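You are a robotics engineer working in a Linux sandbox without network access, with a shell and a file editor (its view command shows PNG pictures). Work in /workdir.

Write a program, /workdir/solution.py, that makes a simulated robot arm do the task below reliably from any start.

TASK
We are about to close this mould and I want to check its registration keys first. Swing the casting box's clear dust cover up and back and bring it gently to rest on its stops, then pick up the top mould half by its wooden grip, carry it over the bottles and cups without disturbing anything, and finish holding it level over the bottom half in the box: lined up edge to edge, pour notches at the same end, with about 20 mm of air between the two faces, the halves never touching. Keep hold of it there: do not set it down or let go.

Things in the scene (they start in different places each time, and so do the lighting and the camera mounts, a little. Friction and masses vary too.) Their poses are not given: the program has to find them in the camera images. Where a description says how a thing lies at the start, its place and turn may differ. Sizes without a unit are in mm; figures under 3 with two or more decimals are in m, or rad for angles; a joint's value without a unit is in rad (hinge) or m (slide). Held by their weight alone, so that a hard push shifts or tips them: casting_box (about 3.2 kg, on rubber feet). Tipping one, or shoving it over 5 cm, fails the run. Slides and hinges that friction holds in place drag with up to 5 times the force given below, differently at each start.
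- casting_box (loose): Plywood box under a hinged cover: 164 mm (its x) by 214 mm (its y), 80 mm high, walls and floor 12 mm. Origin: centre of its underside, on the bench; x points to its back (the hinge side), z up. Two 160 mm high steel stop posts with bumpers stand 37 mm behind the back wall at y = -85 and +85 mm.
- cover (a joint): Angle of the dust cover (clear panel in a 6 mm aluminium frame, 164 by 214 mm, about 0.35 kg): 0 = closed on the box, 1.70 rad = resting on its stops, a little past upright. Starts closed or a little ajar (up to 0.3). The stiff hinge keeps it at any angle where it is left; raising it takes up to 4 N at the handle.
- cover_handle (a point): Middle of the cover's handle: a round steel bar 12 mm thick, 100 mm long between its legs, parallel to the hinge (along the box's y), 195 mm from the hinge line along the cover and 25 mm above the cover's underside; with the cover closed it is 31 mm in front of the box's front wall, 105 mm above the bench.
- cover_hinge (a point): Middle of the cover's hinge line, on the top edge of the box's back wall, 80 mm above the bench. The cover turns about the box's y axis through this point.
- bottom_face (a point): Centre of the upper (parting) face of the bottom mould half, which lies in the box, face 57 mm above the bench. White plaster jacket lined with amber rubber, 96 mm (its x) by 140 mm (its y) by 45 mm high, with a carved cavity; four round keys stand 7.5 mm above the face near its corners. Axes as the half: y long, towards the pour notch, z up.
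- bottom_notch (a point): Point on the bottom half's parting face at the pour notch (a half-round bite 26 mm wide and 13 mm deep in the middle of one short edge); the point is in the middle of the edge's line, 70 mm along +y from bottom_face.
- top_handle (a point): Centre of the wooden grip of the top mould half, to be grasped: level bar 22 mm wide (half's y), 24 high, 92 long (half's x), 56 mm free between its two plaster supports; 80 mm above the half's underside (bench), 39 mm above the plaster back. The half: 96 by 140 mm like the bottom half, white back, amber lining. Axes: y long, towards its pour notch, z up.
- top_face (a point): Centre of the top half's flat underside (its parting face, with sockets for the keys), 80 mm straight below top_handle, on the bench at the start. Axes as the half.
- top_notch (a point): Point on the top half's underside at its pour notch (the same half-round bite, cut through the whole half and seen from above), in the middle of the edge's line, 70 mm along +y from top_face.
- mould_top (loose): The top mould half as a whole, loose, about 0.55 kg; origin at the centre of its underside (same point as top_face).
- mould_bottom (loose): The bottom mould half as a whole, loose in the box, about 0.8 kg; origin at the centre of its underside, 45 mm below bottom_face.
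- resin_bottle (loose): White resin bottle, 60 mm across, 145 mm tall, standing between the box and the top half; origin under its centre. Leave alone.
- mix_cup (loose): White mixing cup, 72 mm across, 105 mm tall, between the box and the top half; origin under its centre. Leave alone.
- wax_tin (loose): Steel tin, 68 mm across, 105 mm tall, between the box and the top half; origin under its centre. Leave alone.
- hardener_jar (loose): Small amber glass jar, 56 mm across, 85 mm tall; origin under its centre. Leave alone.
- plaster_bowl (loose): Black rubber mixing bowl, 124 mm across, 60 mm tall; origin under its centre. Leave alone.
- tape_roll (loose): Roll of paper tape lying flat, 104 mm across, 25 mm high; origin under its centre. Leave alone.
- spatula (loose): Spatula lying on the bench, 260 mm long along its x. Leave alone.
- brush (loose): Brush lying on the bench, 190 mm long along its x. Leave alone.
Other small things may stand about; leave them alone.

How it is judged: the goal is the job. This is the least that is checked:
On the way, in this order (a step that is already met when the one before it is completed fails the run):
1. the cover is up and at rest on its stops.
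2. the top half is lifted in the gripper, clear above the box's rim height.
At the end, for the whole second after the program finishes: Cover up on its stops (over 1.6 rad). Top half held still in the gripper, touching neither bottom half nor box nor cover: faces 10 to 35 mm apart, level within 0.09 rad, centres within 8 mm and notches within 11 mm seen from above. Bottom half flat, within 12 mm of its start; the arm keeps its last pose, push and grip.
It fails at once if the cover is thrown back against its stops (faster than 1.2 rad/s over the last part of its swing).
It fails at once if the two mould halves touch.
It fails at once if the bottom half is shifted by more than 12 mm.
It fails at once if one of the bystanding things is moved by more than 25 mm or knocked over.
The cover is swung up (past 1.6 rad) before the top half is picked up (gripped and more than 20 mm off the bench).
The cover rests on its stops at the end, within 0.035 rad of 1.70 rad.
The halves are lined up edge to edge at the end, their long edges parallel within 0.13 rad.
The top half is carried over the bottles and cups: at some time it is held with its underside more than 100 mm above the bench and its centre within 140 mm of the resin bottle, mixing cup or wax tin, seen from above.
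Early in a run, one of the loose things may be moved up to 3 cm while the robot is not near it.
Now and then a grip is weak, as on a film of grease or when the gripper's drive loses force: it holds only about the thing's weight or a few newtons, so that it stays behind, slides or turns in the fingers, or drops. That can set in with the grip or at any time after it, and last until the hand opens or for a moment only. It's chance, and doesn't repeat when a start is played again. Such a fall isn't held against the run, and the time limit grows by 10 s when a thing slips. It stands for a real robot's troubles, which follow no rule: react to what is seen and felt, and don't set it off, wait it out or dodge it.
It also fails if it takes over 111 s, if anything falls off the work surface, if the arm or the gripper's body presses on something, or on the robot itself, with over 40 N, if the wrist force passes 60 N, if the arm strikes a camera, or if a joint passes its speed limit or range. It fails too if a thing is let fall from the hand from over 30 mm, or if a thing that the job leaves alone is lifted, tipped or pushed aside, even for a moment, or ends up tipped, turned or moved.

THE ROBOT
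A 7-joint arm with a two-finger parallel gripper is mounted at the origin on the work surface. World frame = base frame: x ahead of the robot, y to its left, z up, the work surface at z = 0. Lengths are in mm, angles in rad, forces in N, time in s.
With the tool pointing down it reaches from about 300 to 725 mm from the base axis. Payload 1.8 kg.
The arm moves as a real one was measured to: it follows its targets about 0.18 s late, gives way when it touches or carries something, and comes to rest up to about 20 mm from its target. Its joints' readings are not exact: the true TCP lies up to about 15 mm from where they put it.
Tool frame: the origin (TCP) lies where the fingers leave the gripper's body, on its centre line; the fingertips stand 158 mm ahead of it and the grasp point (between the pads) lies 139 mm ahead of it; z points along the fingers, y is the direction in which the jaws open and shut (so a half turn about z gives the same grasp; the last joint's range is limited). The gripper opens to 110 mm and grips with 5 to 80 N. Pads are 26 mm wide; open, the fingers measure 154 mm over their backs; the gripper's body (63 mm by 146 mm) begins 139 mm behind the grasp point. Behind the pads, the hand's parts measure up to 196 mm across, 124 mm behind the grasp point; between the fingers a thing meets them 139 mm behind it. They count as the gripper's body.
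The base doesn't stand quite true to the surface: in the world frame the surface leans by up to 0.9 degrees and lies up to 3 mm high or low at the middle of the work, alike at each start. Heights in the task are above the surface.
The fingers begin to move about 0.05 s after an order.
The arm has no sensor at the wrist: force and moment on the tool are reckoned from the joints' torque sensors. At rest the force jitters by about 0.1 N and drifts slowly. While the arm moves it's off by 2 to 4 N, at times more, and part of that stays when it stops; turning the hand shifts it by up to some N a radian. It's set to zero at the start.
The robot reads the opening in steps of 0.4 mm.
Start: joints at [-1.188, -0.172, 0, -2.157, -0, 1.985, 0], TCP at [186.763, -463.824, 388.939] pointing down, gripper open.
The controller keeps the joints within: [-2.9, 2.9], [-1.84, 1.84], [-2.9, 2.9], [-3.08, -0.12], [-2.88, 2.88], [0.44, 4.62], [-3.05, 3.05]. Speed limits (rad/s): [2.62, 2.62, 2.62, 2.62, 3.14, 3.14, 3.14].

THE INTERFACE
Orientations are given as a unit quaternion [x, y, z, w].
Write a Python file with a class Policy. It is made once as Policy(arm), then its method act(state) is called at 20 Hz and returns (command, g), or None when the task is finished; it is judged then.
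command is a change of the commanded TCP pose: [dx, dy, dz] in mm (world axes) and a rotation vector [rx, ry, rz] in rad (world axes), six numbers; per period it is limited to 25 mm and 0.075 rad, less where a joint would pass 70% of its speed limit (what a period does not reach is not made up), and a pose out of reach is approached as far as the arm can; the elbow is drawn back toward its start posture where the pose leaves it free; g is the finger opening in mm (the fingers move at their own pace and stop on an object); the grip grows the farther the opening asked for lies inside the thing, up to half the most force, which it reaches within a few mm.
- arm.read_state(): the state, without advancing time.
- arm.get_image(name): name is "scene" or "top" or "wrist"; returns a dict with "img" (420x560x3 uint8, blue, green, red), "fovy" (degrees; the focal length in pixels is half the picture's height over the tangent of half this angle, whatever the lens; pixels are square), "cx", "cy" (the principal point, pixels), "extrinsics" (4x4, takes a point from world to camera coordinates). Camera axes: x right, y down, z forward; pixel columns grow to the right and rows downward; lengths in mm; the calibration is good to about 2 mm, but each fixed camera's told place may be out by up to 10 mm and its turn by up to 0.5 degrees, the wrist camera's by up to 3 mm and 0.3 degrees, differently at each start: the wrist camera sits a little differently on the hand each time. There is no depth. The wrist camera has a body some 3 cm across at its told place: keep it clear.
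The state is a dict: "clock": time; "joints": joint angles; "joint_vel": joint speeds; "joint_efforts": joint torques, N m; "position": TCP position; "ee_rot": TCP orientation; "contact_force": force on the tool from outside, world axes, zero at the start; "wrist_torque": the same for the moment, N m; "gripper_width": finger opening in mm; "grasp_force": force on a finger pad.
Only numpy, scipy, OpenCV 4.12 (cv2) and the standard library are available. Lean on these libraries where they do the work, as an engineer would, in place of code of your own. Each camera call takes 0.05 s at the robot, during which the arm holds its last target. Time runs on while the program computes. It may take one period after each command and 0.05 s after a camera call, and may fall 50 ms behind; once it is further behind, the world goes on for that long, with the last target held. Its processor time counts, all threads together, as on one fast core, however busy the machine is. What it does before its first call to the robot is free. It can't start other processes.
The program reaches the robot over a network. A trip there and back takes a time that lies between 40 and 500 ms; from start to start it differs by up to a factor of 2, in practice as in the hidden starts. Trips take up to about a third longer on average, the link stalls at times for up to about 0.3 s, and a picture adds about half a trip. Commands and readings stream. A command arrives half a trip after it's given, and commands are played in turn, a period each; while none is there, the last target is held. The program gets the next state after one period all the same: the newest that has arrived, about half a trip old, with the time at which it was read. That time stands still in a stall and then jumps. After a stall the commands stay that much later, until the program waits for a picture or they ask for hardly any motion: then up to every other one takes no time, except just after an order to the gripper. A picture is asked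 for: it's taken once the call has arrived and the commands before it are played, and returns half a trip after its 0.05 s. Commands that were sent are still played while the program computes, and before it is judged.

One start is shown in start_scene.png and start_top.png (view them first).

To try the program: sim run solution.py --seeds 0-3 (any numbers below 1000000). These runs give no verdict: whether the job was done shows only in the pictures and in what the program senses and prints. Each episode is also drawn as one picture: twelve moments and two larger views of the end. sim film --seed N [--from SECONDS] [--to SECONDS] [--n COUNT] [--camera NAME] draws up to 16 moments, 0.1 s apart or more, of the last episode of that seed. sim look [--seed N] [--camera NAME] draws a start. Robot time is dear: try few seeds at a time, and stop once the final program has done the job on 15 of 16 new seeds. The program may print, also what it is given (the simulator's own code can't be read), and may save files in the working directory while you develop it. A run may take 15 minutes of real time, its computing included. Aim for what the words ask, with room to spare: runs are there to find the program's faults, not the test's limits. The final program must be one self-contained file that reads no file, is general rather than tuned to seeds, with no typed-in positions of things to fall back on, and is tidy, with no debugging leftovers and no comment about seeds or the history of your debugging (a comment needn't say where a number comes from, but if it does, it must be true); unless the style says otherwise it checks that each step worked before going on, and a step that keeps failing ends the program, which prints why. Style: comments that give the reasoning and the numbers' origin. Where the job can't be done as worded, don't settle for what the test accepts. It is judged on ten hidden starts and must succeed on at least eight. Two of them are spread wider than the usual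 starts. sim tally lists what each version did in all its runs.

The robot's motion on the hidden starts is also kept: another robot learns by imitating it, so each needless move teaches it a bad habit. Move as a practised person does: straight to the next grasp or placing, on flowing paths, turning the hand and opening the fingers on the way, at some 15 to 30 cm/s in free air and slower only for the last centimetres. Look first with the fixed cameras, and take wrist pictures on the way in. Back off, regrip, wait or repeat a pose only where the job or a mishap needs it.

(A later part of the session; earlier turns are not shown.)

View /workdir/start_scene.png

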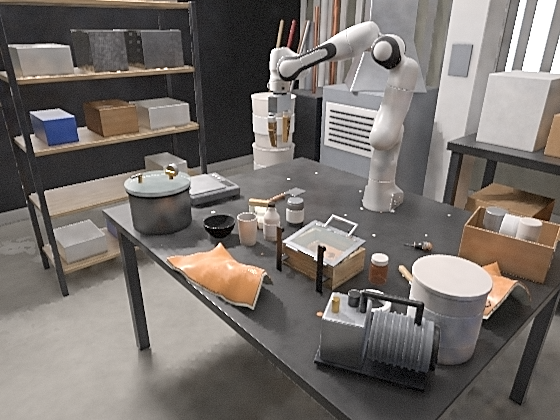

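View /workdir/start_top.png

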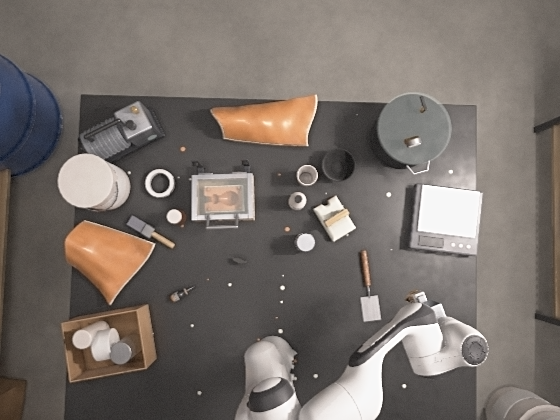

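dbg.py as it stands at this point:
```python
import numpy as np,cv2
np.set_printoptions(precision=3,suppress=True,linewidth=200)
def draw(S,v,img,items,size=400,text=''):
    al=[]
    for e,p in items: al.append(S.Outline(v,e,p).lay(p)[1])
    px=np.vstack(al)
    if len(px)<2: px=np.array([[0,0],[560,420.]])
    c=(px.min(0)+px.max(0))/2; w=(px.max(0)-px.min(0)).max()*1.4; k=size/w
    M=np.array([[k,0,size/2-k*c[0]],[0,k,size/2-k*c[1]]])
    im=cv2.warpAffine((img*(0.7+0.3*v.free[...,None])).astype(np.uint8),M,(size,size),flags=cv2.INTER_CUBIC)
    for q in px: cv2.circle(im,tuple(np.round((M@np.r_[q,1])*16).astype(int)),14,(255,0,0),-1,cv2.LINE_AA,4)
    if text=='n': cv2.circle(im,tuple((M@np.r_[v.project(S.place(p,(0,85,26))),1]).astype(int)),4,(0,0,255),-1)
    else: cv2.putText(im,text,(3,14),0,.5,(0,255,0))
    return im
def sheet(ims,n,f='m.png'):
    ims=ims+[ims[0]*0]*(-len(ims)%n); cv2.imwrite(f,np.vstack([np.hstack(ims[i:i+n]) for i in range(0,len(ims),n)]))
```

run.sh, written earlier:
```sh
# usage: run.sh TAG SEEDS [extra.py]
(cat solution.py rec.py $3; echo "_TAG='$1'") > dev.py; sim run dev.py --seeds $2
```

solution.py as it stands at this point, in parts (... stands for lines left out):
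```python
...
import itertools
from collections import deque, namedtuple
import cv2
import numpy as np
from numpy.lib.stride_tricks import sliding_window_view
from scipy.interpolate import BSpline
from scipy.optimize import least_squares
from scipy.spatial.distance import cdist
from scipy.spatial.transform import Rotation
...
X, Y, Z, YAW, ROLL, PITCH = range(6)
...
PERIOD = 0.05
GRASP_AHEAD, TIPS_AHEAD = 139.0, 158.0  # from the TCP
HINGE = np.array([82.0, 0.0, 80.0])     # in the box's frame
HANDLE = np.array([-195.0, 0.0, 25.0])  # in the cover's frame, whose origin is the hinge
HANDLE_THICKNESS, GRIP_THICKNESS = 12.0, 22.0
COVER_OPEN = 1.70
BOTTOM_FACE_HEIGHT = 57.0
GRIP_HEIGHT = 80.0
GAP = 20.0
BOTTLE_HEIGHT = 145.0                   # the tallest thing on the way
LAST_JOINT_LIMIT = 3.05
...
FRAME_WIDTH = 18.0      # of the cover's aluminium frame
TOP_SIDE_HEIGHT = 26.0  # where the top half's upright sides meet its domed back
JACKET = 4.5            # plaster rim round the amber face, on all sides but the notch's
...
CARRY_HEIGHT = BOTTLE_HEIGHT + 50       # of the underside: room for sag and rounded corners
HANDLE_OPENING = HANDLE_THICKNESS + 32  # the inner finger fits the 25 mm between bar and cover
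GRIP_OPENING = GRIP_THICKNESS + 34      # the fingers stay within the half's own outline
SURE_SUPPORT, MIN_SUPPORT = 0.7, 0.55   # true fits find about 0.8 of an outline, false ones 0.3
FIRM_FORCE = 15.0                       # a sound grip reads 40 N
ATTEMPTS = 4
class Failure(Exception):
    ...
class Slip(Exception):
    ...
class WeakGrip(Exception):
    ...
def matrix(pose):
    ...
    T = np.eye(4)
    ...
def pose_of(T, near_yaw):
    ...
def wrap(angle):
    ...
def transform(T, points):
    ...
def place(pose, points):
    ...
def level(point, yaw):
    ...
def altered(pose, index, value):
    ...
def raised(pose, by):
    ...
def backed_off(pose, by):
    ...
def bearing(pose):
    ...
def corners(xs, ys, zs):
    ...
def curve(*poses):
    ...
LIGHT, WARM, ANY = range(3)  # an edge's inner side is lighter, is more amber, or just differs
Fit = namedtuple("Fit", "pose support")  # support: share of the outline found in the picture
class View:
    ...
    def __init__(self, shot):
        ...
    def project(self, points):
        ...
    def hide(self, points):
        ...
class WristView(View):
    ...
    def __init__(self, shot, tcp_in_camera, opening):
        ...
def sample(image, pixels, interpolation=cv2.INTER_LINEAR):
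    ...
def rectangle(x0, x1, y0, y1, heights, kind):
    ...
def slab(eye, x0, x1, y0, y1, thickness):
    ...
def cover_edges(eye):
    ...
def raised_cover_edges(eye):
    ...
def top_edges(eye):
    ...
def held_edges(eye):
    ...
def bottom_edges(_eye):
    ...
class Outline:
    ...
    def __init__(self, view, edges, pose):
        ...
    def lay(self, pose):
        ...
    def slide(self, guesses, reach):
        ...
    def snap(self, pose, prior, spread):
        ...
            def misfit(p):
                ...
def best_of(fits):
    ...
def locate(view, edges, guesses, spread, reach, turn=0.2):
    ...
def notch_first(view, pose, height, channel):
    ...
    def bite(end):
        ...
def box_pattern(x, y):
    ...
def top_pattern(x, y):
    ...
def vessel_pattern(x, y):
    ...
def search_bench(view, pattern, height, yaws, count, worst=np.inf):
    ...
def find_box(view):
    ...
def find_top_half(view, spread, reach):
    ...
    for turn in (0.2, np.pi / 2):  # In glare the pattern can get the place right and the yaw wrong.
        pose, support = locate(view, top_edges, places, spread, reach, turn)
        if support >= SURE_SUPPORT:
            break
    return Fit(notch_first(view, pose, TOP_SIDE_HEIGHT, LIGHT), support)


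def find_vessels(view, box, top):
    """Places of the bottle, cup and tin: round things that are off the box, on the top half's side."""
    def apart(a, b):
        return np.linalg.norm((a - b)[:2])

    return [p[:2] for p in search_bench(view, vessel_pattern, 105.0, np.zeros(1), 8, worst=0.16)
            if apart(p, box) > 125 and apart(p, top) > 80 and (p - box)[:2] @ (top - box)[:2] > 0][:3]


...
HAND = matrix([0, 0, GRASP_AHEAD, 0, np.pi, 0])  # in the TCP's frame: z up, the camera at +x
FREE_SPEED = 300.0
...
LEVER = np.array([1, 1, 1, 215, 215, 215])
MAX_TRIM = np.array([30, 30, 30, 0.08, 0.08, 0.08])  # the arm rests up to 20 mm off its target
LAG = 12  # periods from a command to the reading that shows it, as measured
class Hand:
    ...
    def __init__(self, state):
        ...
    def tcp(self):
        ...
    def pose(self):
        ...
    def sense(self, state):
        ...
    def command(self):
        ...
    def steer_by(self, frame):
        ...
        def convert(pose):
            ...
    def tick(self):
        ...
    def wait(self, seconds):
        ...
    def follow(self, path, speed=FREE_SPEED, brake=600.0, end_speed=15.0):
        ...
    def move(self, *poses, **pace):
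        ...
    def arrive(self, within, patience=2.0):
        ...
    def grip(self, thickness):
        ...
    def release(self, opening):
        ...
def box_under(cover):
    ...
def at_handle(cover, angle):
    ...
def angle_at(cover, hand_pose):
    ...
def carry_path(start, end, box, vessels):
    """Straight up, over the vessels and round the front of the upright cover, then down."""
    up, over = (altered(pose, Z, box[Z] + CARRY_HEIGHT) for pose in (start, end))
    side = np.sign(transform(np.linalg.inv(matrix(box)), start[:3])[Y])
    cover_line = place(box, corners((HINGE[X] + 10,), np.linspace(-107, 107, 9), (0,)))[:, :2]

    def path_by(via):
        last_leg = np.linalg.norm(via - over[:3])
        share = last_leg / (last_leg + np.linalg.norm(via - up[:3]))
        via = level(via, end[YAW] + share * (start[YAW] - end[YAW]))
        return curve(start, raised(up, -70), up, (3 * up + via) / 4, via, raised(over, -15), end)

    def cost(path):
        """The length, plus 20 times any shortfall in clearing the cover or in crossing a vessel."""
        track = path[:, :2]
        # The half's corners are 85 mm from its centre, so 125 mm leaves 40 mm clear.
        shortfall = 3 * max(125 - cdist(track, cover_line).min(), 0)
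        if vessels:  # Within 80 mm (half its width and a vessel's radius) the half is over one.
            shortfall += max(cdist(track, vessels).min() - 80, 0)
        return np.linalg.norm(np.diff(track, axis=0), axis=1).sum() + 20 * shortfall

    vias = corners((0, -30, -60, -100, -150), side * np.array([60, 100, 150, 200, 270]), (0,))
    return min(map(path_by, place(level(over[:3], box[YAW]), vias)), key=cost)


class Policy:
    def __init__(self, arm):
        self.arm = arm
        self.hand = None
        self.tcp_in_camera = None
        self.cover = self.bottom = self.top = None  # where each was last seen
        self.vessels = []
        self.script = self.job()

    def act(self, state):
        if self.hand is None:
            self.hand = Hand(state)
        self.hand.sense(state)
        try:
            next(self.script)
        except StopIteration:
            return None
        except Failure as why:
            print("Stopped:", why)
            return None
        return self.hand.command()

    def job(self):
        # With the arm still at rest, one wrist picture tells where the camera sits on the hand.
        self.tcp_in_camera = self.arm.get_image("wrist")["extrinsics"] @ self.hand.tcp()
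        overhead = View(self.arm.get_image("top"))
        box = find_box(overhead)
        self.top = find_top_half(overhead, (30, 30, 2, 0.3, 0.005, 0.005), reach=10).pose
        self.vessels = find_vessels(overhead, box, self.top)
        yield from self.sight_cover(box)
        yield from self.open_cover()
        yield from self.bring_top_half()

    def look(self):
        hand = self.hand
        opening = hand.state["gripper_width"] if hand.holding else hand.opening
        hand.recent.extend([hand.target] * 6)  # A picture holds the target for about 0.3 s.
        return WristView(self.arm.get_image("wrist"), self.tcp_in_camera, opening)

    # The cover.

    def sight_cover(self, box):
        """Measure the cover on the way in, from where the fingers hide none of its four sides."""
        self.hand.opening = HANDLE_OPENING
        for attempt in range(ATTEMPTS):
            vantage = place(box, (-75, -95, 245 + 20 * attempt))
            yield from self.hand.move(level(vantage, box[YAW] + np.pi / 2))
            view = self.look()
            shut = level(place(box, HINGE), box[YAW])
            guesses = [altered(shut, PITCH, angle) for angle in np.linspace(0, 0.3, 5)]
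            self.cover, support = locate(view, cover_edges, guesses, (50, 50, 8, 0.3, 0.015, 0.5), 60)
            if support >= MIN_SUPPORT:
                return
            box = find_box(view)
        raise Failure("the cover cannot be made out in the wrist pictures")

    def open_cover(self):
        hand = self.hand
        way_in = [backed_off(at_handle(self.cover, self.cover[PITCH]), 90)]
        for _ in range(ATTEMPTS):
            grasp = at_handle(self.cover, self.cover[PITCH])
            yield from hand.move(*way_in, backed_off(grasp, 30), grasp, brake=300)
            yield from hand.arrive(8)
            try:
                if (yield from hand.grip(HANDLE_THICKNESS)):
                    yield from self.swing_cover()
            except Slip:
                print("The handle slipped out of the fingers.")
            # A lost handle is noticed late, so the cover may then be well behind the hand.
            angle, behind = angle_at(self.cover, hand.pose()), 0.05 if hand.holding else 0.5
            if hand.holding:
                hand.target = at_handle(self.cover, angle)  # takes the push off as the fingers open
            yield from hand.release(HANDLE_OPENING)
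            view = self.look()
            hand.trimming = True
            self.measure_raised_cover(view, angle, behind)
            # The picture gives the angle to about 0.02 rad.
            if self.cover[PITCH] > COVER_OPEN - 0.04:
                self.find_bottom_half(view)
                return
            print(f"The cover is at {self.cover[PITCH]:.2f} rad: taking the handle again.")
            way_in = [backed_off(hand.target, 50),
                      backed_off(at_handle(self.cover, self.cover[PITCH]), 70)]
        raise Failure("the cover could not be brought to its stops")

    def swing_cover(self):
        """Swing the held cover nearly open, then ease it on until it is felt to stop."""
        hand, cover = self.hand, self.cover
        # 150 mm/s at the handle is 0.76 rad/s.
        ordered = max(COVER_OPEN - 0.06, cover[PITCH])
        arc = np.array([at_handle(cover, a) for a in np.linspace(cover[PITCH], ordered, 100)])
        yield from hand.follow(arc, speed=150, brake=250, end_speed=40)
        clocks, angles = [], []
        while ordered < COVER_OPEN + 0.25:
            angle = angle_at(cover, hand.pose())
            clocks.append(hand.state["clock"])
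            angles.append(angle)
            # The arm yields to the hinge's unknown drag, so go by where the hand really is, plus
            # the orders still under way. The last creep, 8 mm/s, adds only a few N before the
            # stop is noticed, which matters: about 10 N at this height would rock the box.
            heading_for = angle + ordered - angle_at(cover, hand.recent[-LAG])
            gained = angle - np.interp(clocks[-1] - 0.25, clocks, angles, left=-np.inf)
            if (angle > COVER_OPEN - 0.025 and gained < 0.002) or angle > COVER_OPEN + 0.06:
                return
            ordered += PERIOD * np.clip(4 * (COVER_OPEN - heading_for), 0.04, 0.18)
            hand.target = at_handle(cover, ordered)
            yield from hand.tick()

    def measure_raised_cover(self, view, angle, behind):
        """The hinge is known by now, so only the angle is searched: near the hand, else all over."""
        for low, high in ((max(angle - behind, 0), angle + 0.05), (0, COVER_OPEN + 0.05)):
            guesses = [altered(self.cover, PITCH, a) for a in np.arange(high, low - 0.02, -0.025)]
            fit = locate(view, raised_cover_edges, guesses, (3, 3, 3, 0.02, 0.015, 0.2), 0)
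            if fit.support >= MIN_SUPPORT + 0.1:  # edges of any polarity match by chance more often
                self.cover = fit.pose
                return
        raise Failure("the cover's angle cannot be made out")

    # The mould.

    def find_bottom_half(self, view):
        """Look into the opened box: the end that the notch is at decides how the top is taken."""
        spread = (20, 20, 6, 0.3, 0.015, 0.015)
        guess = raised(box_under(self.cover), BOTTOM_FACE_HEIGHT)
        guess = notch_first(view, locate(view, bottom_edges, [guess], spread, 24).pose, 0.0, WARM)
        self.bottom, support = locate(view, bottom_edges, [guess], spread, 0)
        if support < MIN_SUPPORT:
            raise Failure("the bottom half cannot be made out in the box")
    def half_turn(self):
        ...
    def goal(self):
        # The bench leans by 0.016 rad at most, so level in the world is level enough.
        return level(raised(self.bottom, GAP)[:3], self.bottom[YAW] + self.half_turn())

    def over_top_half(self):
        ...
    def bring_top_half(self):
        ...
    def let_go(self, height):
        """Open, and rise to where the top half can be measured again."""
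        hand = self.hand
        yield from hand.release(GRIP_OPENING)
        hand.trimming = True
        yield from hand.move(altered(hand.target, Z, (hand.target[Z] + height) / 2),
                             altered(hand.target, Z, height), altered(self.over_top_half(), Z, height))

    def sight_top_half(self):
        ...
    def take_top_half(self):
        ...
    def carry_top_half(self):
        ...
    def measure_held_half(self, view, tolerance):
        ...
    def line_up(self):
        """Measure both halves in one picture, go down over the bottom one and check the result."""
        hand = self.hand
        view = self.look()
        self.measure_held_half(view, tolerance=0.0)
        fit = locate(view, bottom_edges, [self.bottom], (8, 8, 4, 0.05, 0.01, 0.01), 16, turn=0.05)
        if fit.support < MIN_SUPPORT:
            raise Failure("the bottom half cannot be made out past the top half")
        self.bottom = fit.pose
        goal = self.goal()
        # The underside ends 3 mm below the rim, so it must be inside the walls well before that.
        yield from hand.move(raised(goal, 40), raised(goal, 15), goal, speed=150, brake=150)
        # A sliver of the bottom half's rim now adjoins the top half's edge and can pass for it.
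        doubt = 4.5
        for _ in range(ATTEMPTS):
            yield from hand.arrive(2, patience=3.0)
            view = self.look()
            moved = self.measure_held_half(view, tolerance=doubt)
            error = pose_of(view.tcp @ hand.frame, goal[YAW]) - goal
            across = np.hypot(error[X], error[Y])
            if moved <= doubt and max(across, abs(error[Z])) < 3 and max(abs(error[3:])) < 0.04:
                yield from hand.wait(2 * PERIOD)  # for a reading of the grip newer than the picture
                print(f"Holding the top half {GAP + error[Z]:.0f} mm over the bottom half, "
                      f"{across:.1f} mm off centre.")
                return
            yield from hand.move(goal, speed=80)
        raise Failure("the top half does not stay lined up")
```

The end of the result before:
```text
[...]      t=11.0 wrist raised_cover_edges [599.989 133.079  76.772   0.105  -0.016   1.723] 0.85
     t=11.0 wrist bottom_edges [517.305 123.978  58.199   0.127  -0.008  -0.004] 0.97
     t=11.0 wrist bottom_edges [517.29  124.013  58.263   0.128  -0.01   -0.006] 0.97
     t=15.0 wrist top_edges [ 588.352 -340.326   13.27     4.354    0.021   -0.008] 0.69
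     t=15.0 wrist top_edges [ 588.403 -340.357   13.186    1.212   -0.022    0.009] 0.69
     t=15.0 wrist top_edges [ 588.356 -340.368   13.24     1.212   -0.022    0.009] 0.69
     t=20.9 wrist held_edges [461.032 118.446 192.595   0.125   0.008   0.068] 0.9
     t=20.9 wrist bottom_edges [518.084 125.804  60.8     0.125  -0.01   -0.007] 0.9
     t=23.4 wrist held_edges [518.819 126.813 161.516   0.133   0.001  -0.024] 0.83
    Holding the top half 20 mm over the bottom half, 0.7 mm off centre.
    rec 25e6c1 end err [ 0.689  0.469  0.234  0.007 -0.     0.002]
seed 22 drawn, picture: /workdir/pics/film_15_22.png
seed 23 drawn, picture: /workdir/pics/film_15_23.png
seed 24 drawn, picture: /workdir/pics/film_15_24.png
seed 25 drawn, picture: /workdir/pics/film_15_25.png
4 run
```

```bash
cd /workdir; cat > chk.py <<'E'
import solution as S; from solution import *; from dbg import *
import pickle,sys
ims=[]
def rim(eye): return [e for i,e in enumerate(rectangle(-82,82,-107,107,80,WARM)) if i]+rectangle(-70,70,-95,95,80,ANY)
for fn in sys.argv[1:]:
    R=pickle.load(open(fn,'rb')); L=R['log']; F=[f for f in R['fits'] if f[0]>1]
    M=R['shots'][0][1]['extrinsics']@Hand(L[0][0]).tcp()
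    def V(f): v=View(R['shots'][f[0]][1]); v.free=f[5].copy(); return v
    last=lambda n:[f for f in F if f[1]==n][-1]
    cov=F[0][3]; rel=[i for i in range(1,len(L)) if L[i][4]==44 and L[i-1][4]==0][-1]
    A=[angle_at(cov,L[i][3]) for i in range(rel-25,rel+5)]; t=[L[i][0]['clock'] for i in range(rel-25,rel+5)]
    Fx=[L[i][0]['contact_force']@matrix(level(cov[:3],cov[3]))[:3,0] for i in range(rel-25,rel+5)]
    w=(0.02)/(np.interp(A[-1]-.003,A,t)-np.interp(A[-1]-.023,A,t))
    try:
        b=last('bottom_edges'); h=last('held_edges'); sp=(10,10,5,.05,.01,.01)
        r1=locate(V(b),rim,[altered(box_under(cov),2,b[3][2]-54)],sp,12,0); v=V(h); top=matrix(h[3])@matrix(level((0,0,-80),0)); v.hide(transform(top,corners((-48,48),(-70,70),(0,26))))
        r2=locate(v,rim,[r1.pose],(5,5,5,.03,.003,.003),0)
        B=matrix(r2.pose)@np.linalg.inv(matrix(r1.pose))@matrix(b[3]); e=pose_of(np.linalg.inv(B)@top,0)
    except IndexError: print(fn,'incomplete'); continue
    print(fn[5:-4],'q7 %.2f'%max(abs(l[0]['joints'][6]) for l in L),'stop %.3f w %.2f dF %.1f'%(A[-1],w,Fx[-1]-np.median(Fx[:12])),'top rel bottom (via rim)',e[:3].round(1),e[3:],'%.2f %.2f'%(r1.support,r2.support),'v_end %.1f'%(np.linalg.norm((L[-1][3]-L[-4][3])[:3])/max(L[-1][0]['clock']-L[-4][0]['clock'],.01)))
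    for n in ('cover_edges','raised_cover_edges','top_edges','bottom_edges'):
        f=last(n); ims.append(draw(S,V(f),R['shots'][f[0]][1]['img'],[(getattr(S,n),f[3])],380,fn[5:-4]))
    ims.append(draw(S,V(h),R['shots'][h[0]][1]['img'],[(rim,r2.pose),(held_edges,h[3])],380))
sheet(ims,5)
E
python3 chk.py data/c_*
```

View /workdir/m.png

View /workdir/pics/film_15_22.png

```text
c_25e6c1 q7 1.68 stop 1.723 w 0.10 dF -4.1 top rel bottom (via rim) [ 3.3  0.1 21.6] [ 0.008  0.011 -0.016] 0.98 0.99 v_end 3.7
c_402b85 q7 2.90 stop 1.723 w 0.04 dF -5.4 top rel bottom (via rim) [ 1.5  0.9 19.7] [-0.002  0.018  0.016] 0.93 0.98 v_end 3.9
c_7c39d2 q7 1.68 stop 1.714 w 0.08 dF -1.7 top rel bottom (via rim) [ 2.4 -1.4 21.4] [-0.001  0.004 -0.016] 0.94 0.98 v_end 5.5
c_b825a0 q7 1.74 stop 1.700 w 0.14 dF -6.0 top rel bottom (via rim) [ 2.7 -0.7 18. ] [-0.008  0.002 -0.016] 0.98 0.99 v_end 4.3
```

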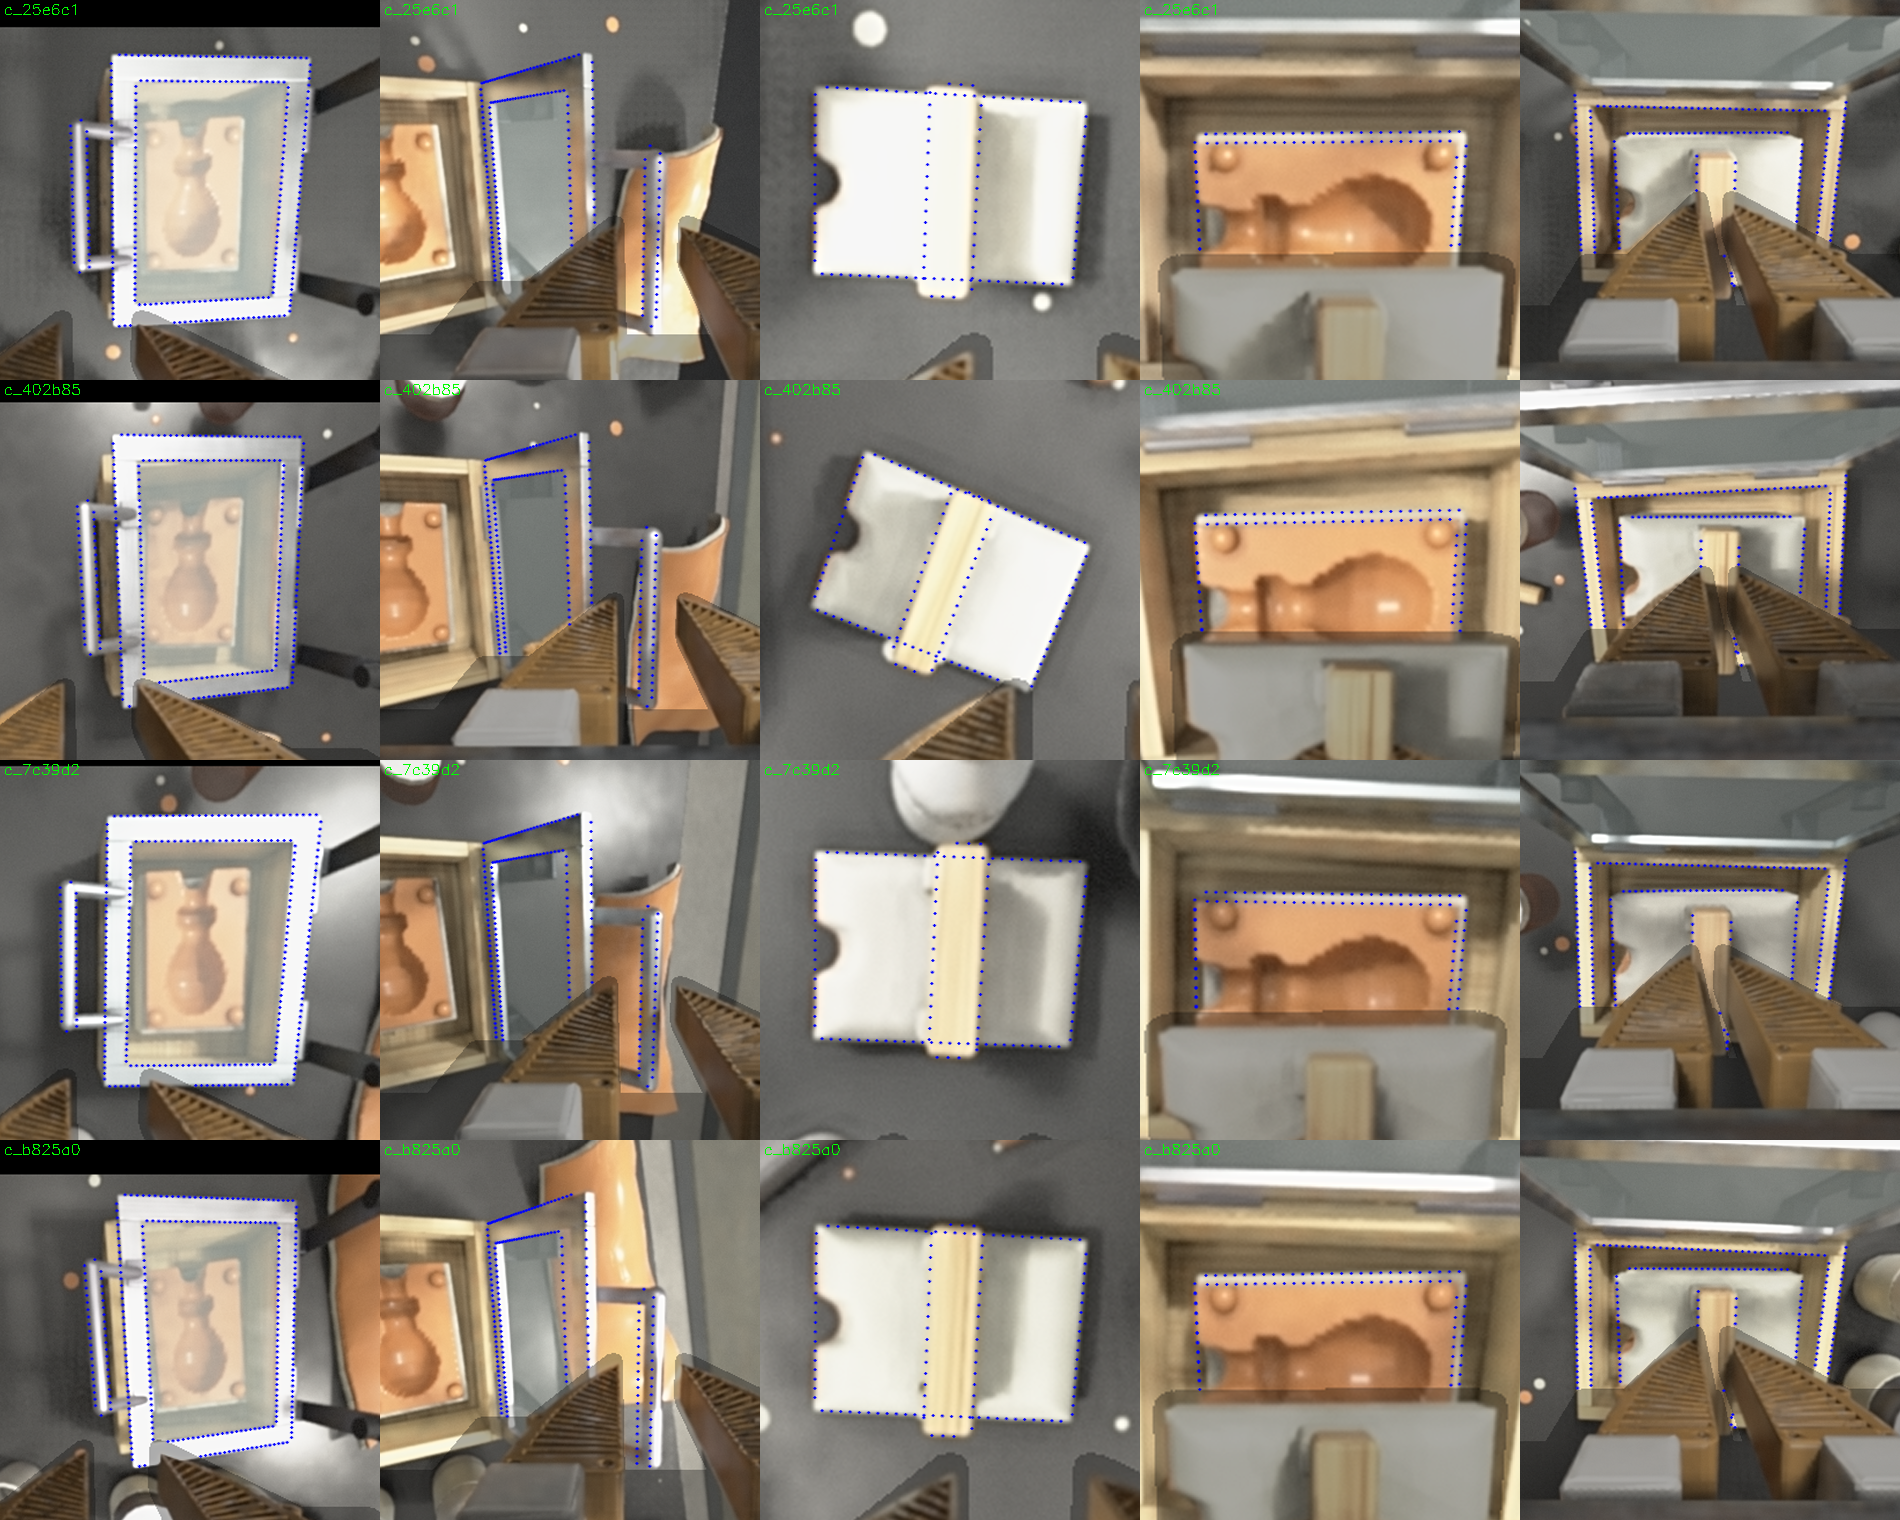

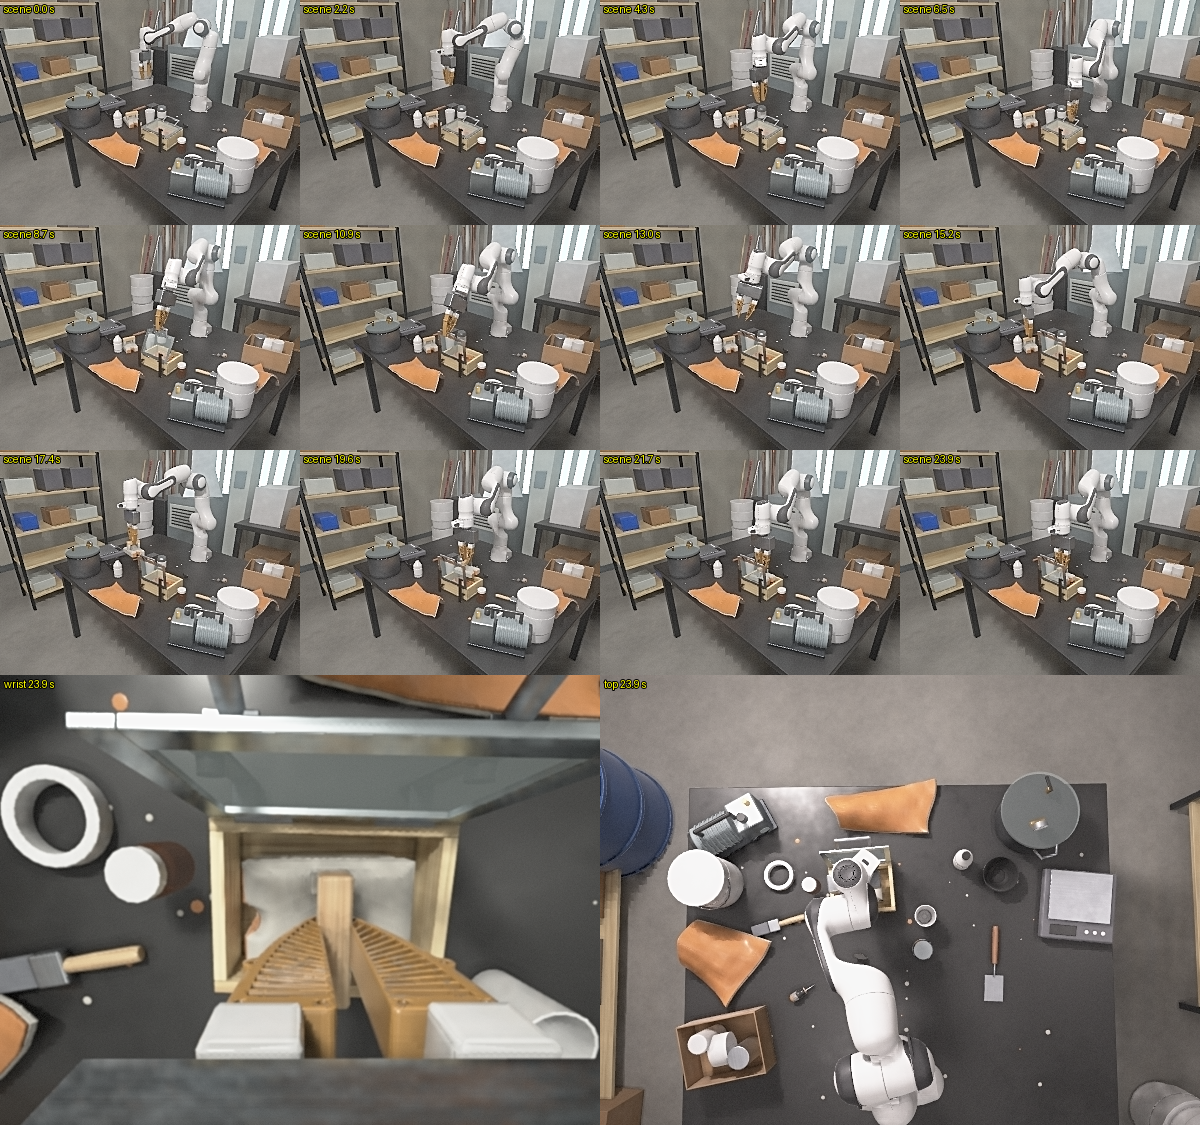

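```bash
cd /workdir; python3 - <<'E'
s=open('solution.py').read()
def rep(a,b):
    global s
    assert s.count(a)==1,a
    s=s.replace(a,b)
a=s.index('    def open_cover'); b=s.index('    # The mould.')
s=s[:a]+'''    def open_cover(self):
        hand = self.hand
        way_in = [backed_off(at_handle(self.cover, self.cover[PITCH]), 90)]
        for _ in range(ATTEMPTS):
            grasp = at_handle(self.cover, self.cover[PITCH])
            yield from hand.move(*way_in, backed_off(grasp, 30), grasp, brake=300)
            yield from hand.arrive(8)
            stop_felt = False
            try:
                if (yield from hand.grip(HANDLE_THICKNESS)):
                    stop_felt = yield from self.swing_cover()
            except Slip:
                print("The handle slipped out of the fingers.")
            # A lost handle is noticed late, so the cover may then be well behind the hand.
            angle, behind = angle_at(self.cover, hand.pose()), 0.03 if stop_felt else 0.5
            if hand.holding:
                hand.target = at_handle(self.cover, angle)  # takes the push off as the fingers open
            yield from hand.release(HANDLE_OPENING)
            view = self.look()
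            hand.trimming = True
            seen = measure_raised_cover(view, self.cover, angle - behind, angle + 0.03)
            if seen is None and not stop_felt:
                raise Failure("the cover's angle can be neither felt nor seen")
            self.cover = altered(self.cover, PITCH, angle) if seen is None else seen
            # The picture can be 0.04 rad out, so it overrules a felt stop only by twice that.
            if self.cover[PITCH] > COVER_OPEN - (0.08 if stop_felt else 0.01):
                self.find_bottom_half(view)
                return
            print(f"The cover is at {self.cover[PITCH]:.2f} rad: taking the handle again.")
            way_in = [backed_off(hand.target, 40),
                      backed_off(at_handle(self.cover, self.cover[PITCH]), 70)]
        raise Failure("the cover could not be brought to its stops")

    def swing_cover(self):
        """Swing the held cover nearly open, then ease it on. True if it is felt to stop."""
        hand, cover = self.hand, self.cover
        ordered = max(COVER_OPEN - 0.06, cover[PITCH])
        arc = np.array([at_handle(cover, a) for a in np.linspace(cover[PITCH], ordered, 100)])
        yield from hand.follow(arc, speed=150, brake=250, end_speed=35)  # 0.76 rad/s, then 0.18
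        backward = np.array([np.cos(cover[YAW]), np.sin(cover[YAW]), 0.0])
        clocks, angles, pushes = [], [], []

        def gain(values, seconds):
            return values[-1] - np.interp(clocks[-1] - seconds, clocks, values, left=np.nan)

        while ordered < COVER_OPEN + 0.25:
            angle = angle_at(cover, hand.pose())
            clocks.append(hand.state["clock"])
            angles.append(angle)
            pushes.append(-hand.state["contact_force"] @ backward)
            # On the stops the hand stands and the push rises. Standing alone must last longer
            # than a stall of the link (0.3 s) to count.
            blocked = gain(angles, 0.15) < 0.001 and gain(pushes, 0.7) > 2.5
            if angle > COVER_OPEN - 0.04 and (blocked or gain(angles, 0.5) < 0.003):
                return True
            if angle > COVER_OPEN + 0.07:  # The bar must have slid along the pads.
                break
            # The arm yields to the hinge's unknown drag, so go by where the hand really is, plus
            # the orders still under way. The last creep, 8 mm/s, adds only a few N before the
            # stop is noticed, which matters: about 10 N at this height could rock the 3.2 kg box.
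            heading_for = angle + ordered - angle_at(cover, hand.recent[-LAG])
            ordered += PERIOD * np.clip(4 * (COVER_OPEN - heading_for), 0.04, 0.18)
            hand.target = at_handle(cover, ordered)
            yield from hand.tick()
        return False

'''+s[b:]
rep('''def find_vessels(''','''def measure_raised_cover(view, cover, low, high):
    """The cover's pose, or None. Its hinge is known: try the likely angles, then all of them."""
    for angles in (np.arange(max(low, 0), high + 0.025, 0.025), np.arange(0, 1.75, 0.025)):
        guesses = [altered(cover, PITCH, angle) for angle in angles] or [cover]
        fit = locate(view, raised_cover_edges, guesses, (3, 3, 3, 0.02, 0.015, 0.2), 0)
        if fit.support >= SURE_SUPPORT:
            break
    return fit.pose if fit.support >= MIN_SUPPORT else None


def find_vessels(''')
rep('''        # The bench leans by 0.016 rad at most, so level in the world is level enough.
        return level(raised(self.bottom, GAP)[:3], self.bottom[YAW] + self.half_turn())''','''        """The top half's final pose: parallel to the bottom half's face and GAP above it."""
        T = matrix(self.bottom) @ matrix(level((0, 0, GAP), self.half_turn()))
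        return pose_of(T, self.cover[YAW])''')
rep('''            yield from hand.arrive(2, patience=3.0)
''','''            yield from hand.arrive(2, patience=3.0)
            hand.trimming = False  # Joint friction holds the arm still; more trim would make it hunt.
''')
rep('''            yield from hand.move(goal, speed=80)''','''            hand.trimming = True
            yield from hand.move(goal, speed=80)
            yield from hand.wait(LAG * PERIOD)''')
open('solution.py','w').write(s)
E
cat > inj.py <<'E'
_Q=Policy
class Policy(_Q):
    n=0;k=0;prev=110
    def act(s,st):
        if s.n==4 and s.k>50 and s.prev==0: st=dict(st,grasp_force=4.0)
        r=super().act(st)
        if r is None: return r
        c,g=r
        if g==0 and s.prev>0: s.n+=1; s.k=0
        s.prev=g; s.k+=1
        if s.n==1 and g==0 and 19<s.k<28: g=26
        if s.n==3 and g==0 and 10<s.k<24: g=30
        return c,g
E
sh run.sh i 26-27 inj.py
```

```text
seed 26: ran (23.6 s, 0.35 s of it while the program computed)
  peaks (forces smoothed over 0.04 s; joint_speed as a share of its limit): {'wrist_N': 14.68, 'joint_speed': 0.42}
  printed:
     t=3.3 wrist cover_edges [692.615  24.575  85.513  -0.299  -0.023   0.058] 0.72
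     t=10.4 wrist raised_cover_edges [690.425  28.575  89.546  -0.296  -0.014   1.703] 0.85
     t=10.4 wrist bottom_edges [614.797  54.311  57.66   -0.34   -0.013  -0.007] 0.97
     t=10.4 wrist bottom_edges [614.757  54.331  57.393  -0.34   -0.02   -0.01 ] 0.97
     t=13.9 wrist top_edges [ 497.406 -232.725   12.644    4.21     0.      -0.005] 0.92
     t=19.0 wrist held_edges [565.163  78.794 189.798  -0.342   0.005   0.078] 0.83
     t=19.0 wrist bottom_edges [614.233  55.915  59.258  -0.344  -0.02   -0.01 ] 0.9
     t=21.5 wrist held_edges [615.295  58.898 158.879  -0.334  -0.017  -0.02 ] 0.87
    Holding the top half 20 mm over the bottom half, 1.2 mm off centre.
    rec c755de end err [ 1.086  0.454 -0.445  0.015  0.001  0.003]
seed 27: ran (23.05 s, 0.35 s of it while the program computed)
  peaks (forces smoothed over 0.04 s; joint_speed as a share of its limit): {'wrist_N': 17.23, 'joint_speed': 0.58}
  printed:
     t=3.4 wrist cover_edges [627.793 128.422  83.737  -0.165  -0.014   0.089] 0.85
     t=10.2 wrist raised_cover_edges [628.579 131.547  90.543  -0.151  -0.008   1.697] 0.87
     t=10.2 wrist bottom_edges [553.817 147.862  57.751  -0.191  -0.003  -0.002] 0.95
     t=10.2 wrist bottom_edges [553.792 147.899  57.528  -0.191  -0.006  -0.004] 0.95
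     t=12.9 wrist top_edges [ 533.779 -259.783   11.873    2.36     0.011    0.003] 0.94
     t=18.7 wrist held_edges [500.073 152.647 190.968  -0.156  -0.015   0.057] 0.85
     t=18.7 wrist bottom_edges [550.984 143.445  60.065  -0.19   -0.006  -0.004] 0.87
     t=20.9 wrist held_edges [551.469 145.612 159.687  -0.185  -0.008  -0.   ] 0.94
    Holding the top half 20 mm over the bottom half, 1.5 mm off centre.
    rec 4c043e end err [ 0.874  1.209 -0.697  0.001 -0.001  0.005]
seed 26 drawn, picture: /workdir/pics/film_17_26.png
seed 27 drawn, picture: /workdir/pics/film_17_27.png
2 run
```

```bash
cd /workdir; sed -i 's/19<s.k<28: g=26/8<s.k<22: g=50/' inj.py; sh run.sh i 28-29 inj.py
```

```text
seed 28: ran (26.72 s, 0.36 s of it while the program computed)
  peaks (forces smoothed over 0.04 s; joint_speed as a share of its limit): {'wrist_N': 21.38, 'joint_speed': 0.38}
  printed:
     t=3.5 wrist cover_edges [629.746  65.563  83.426  -0.528  -0.005   0.159] 0.73
     t=10.0 wrist raised_cover_edges [634.405  67.159  76.633  -0.532  -0.012   1.712] 0.85
     t=10.0 wrist bottom_edges [559.357 107.95   55.697  -0.476  -0.003  -0.004] 0.95
     t=10.0 wrist bottom_edges [559.331 107.951  55.693  -0.477  -0.004  -0.008] 0.95
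     t=13.9 wrist top_edges [ 601.033 -243.271   11.255    3.597    0.012   -0.015] 0.88
     t=20.2 wrist held_edges [509.385 127.723 183.301  -0.491  -0.005   0.06 ] 0.88
     t=20.2 wrist bottom_edges [560.543 105.043  59.538  -0.486  -0.004  -0.008] 0.91
     t=24.5 wrist held_edges [560.474 106.146 159.688  -0.483  -0.008  -0.013] 0.86
    Holding the top half 20 mm over the bottom half, 0.6 mm off centre.
    rec a471df end err [ 0.191 -0.254  0.202 -0.001 -0.    -0.002]
seed 29: ran (41.3 s, 0.53 s of it while the program computed)
  peaks (forces smoothed over 0.04 s; joint_speed as a share of its limit): {'wrist_N': 13.79, 'joint_speed': 0.53}
  printed:
     t=3.5 wrist cover_edges [619.156 173.347  82.962   0.288  -0.01    0.248] 0.78
    The handle slipped out of the fingers.
     t=7.1 wrist raised_cover_edges [619.371 176.302  87.9     0.283  -0.005   0.228] 0.89
    The cover is at 0.23 rad: taking the handle again.
     t=14.1 wrist raised_cover_edges [619.699 175.944  88.586   0.285  -0.007   1.694] 0.83
     t=14.1 wrist bottom_edges [539.858 148.317  60.321   0.32   -0.003  -0.003] 0.94
     t=14.1 wrist bottom_edges [539.795 148.334  60.173   0.32   -0.006  -0.004] 0.94
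     t=17.6 wrist top_edges [ 439.044 -178.102   13.271    4.913   -0.016   -0.006] 0.9
    The grip on the top half is weak: setting it back to take it again.
    The top half slipped out of the fingers.
     t=22.0 wrist top_edges [ 438.635 -177.33    13.689   -1.38    -0.014   -0.004] 0.91
    The grip on the top half is weak: setting it back to take it again.
     t=32.1 wrist top_edges [ 434.736 -176.541   14.576   -1.349   -0.012   -0.004] 0.88
     t=37.0 wrist held_edges [486.368 132.804 192.408   0.321   0.016   0.062] 0.91
     t=37.0 wrist bottom_edges [537.889 148.449  60.69    0.317  -0.006  -0.004] 0.91
     t=39.3 wrist held_edges [537.96  149.588 158.587   0.327  -0.005  -0.017] 0.87
    Holding the top half 19 mm over the bottom half, 0.9 mm off centre.
    rec 105a59 end err [ 0.094  0.802 -0.601  0.008  0.004  0.004]
seed 28 drawn, picture: /workdir/pics/film_19_28.png
seed 29 drawn, picture: /workdir/pics/film_19_29.png
2 run
```

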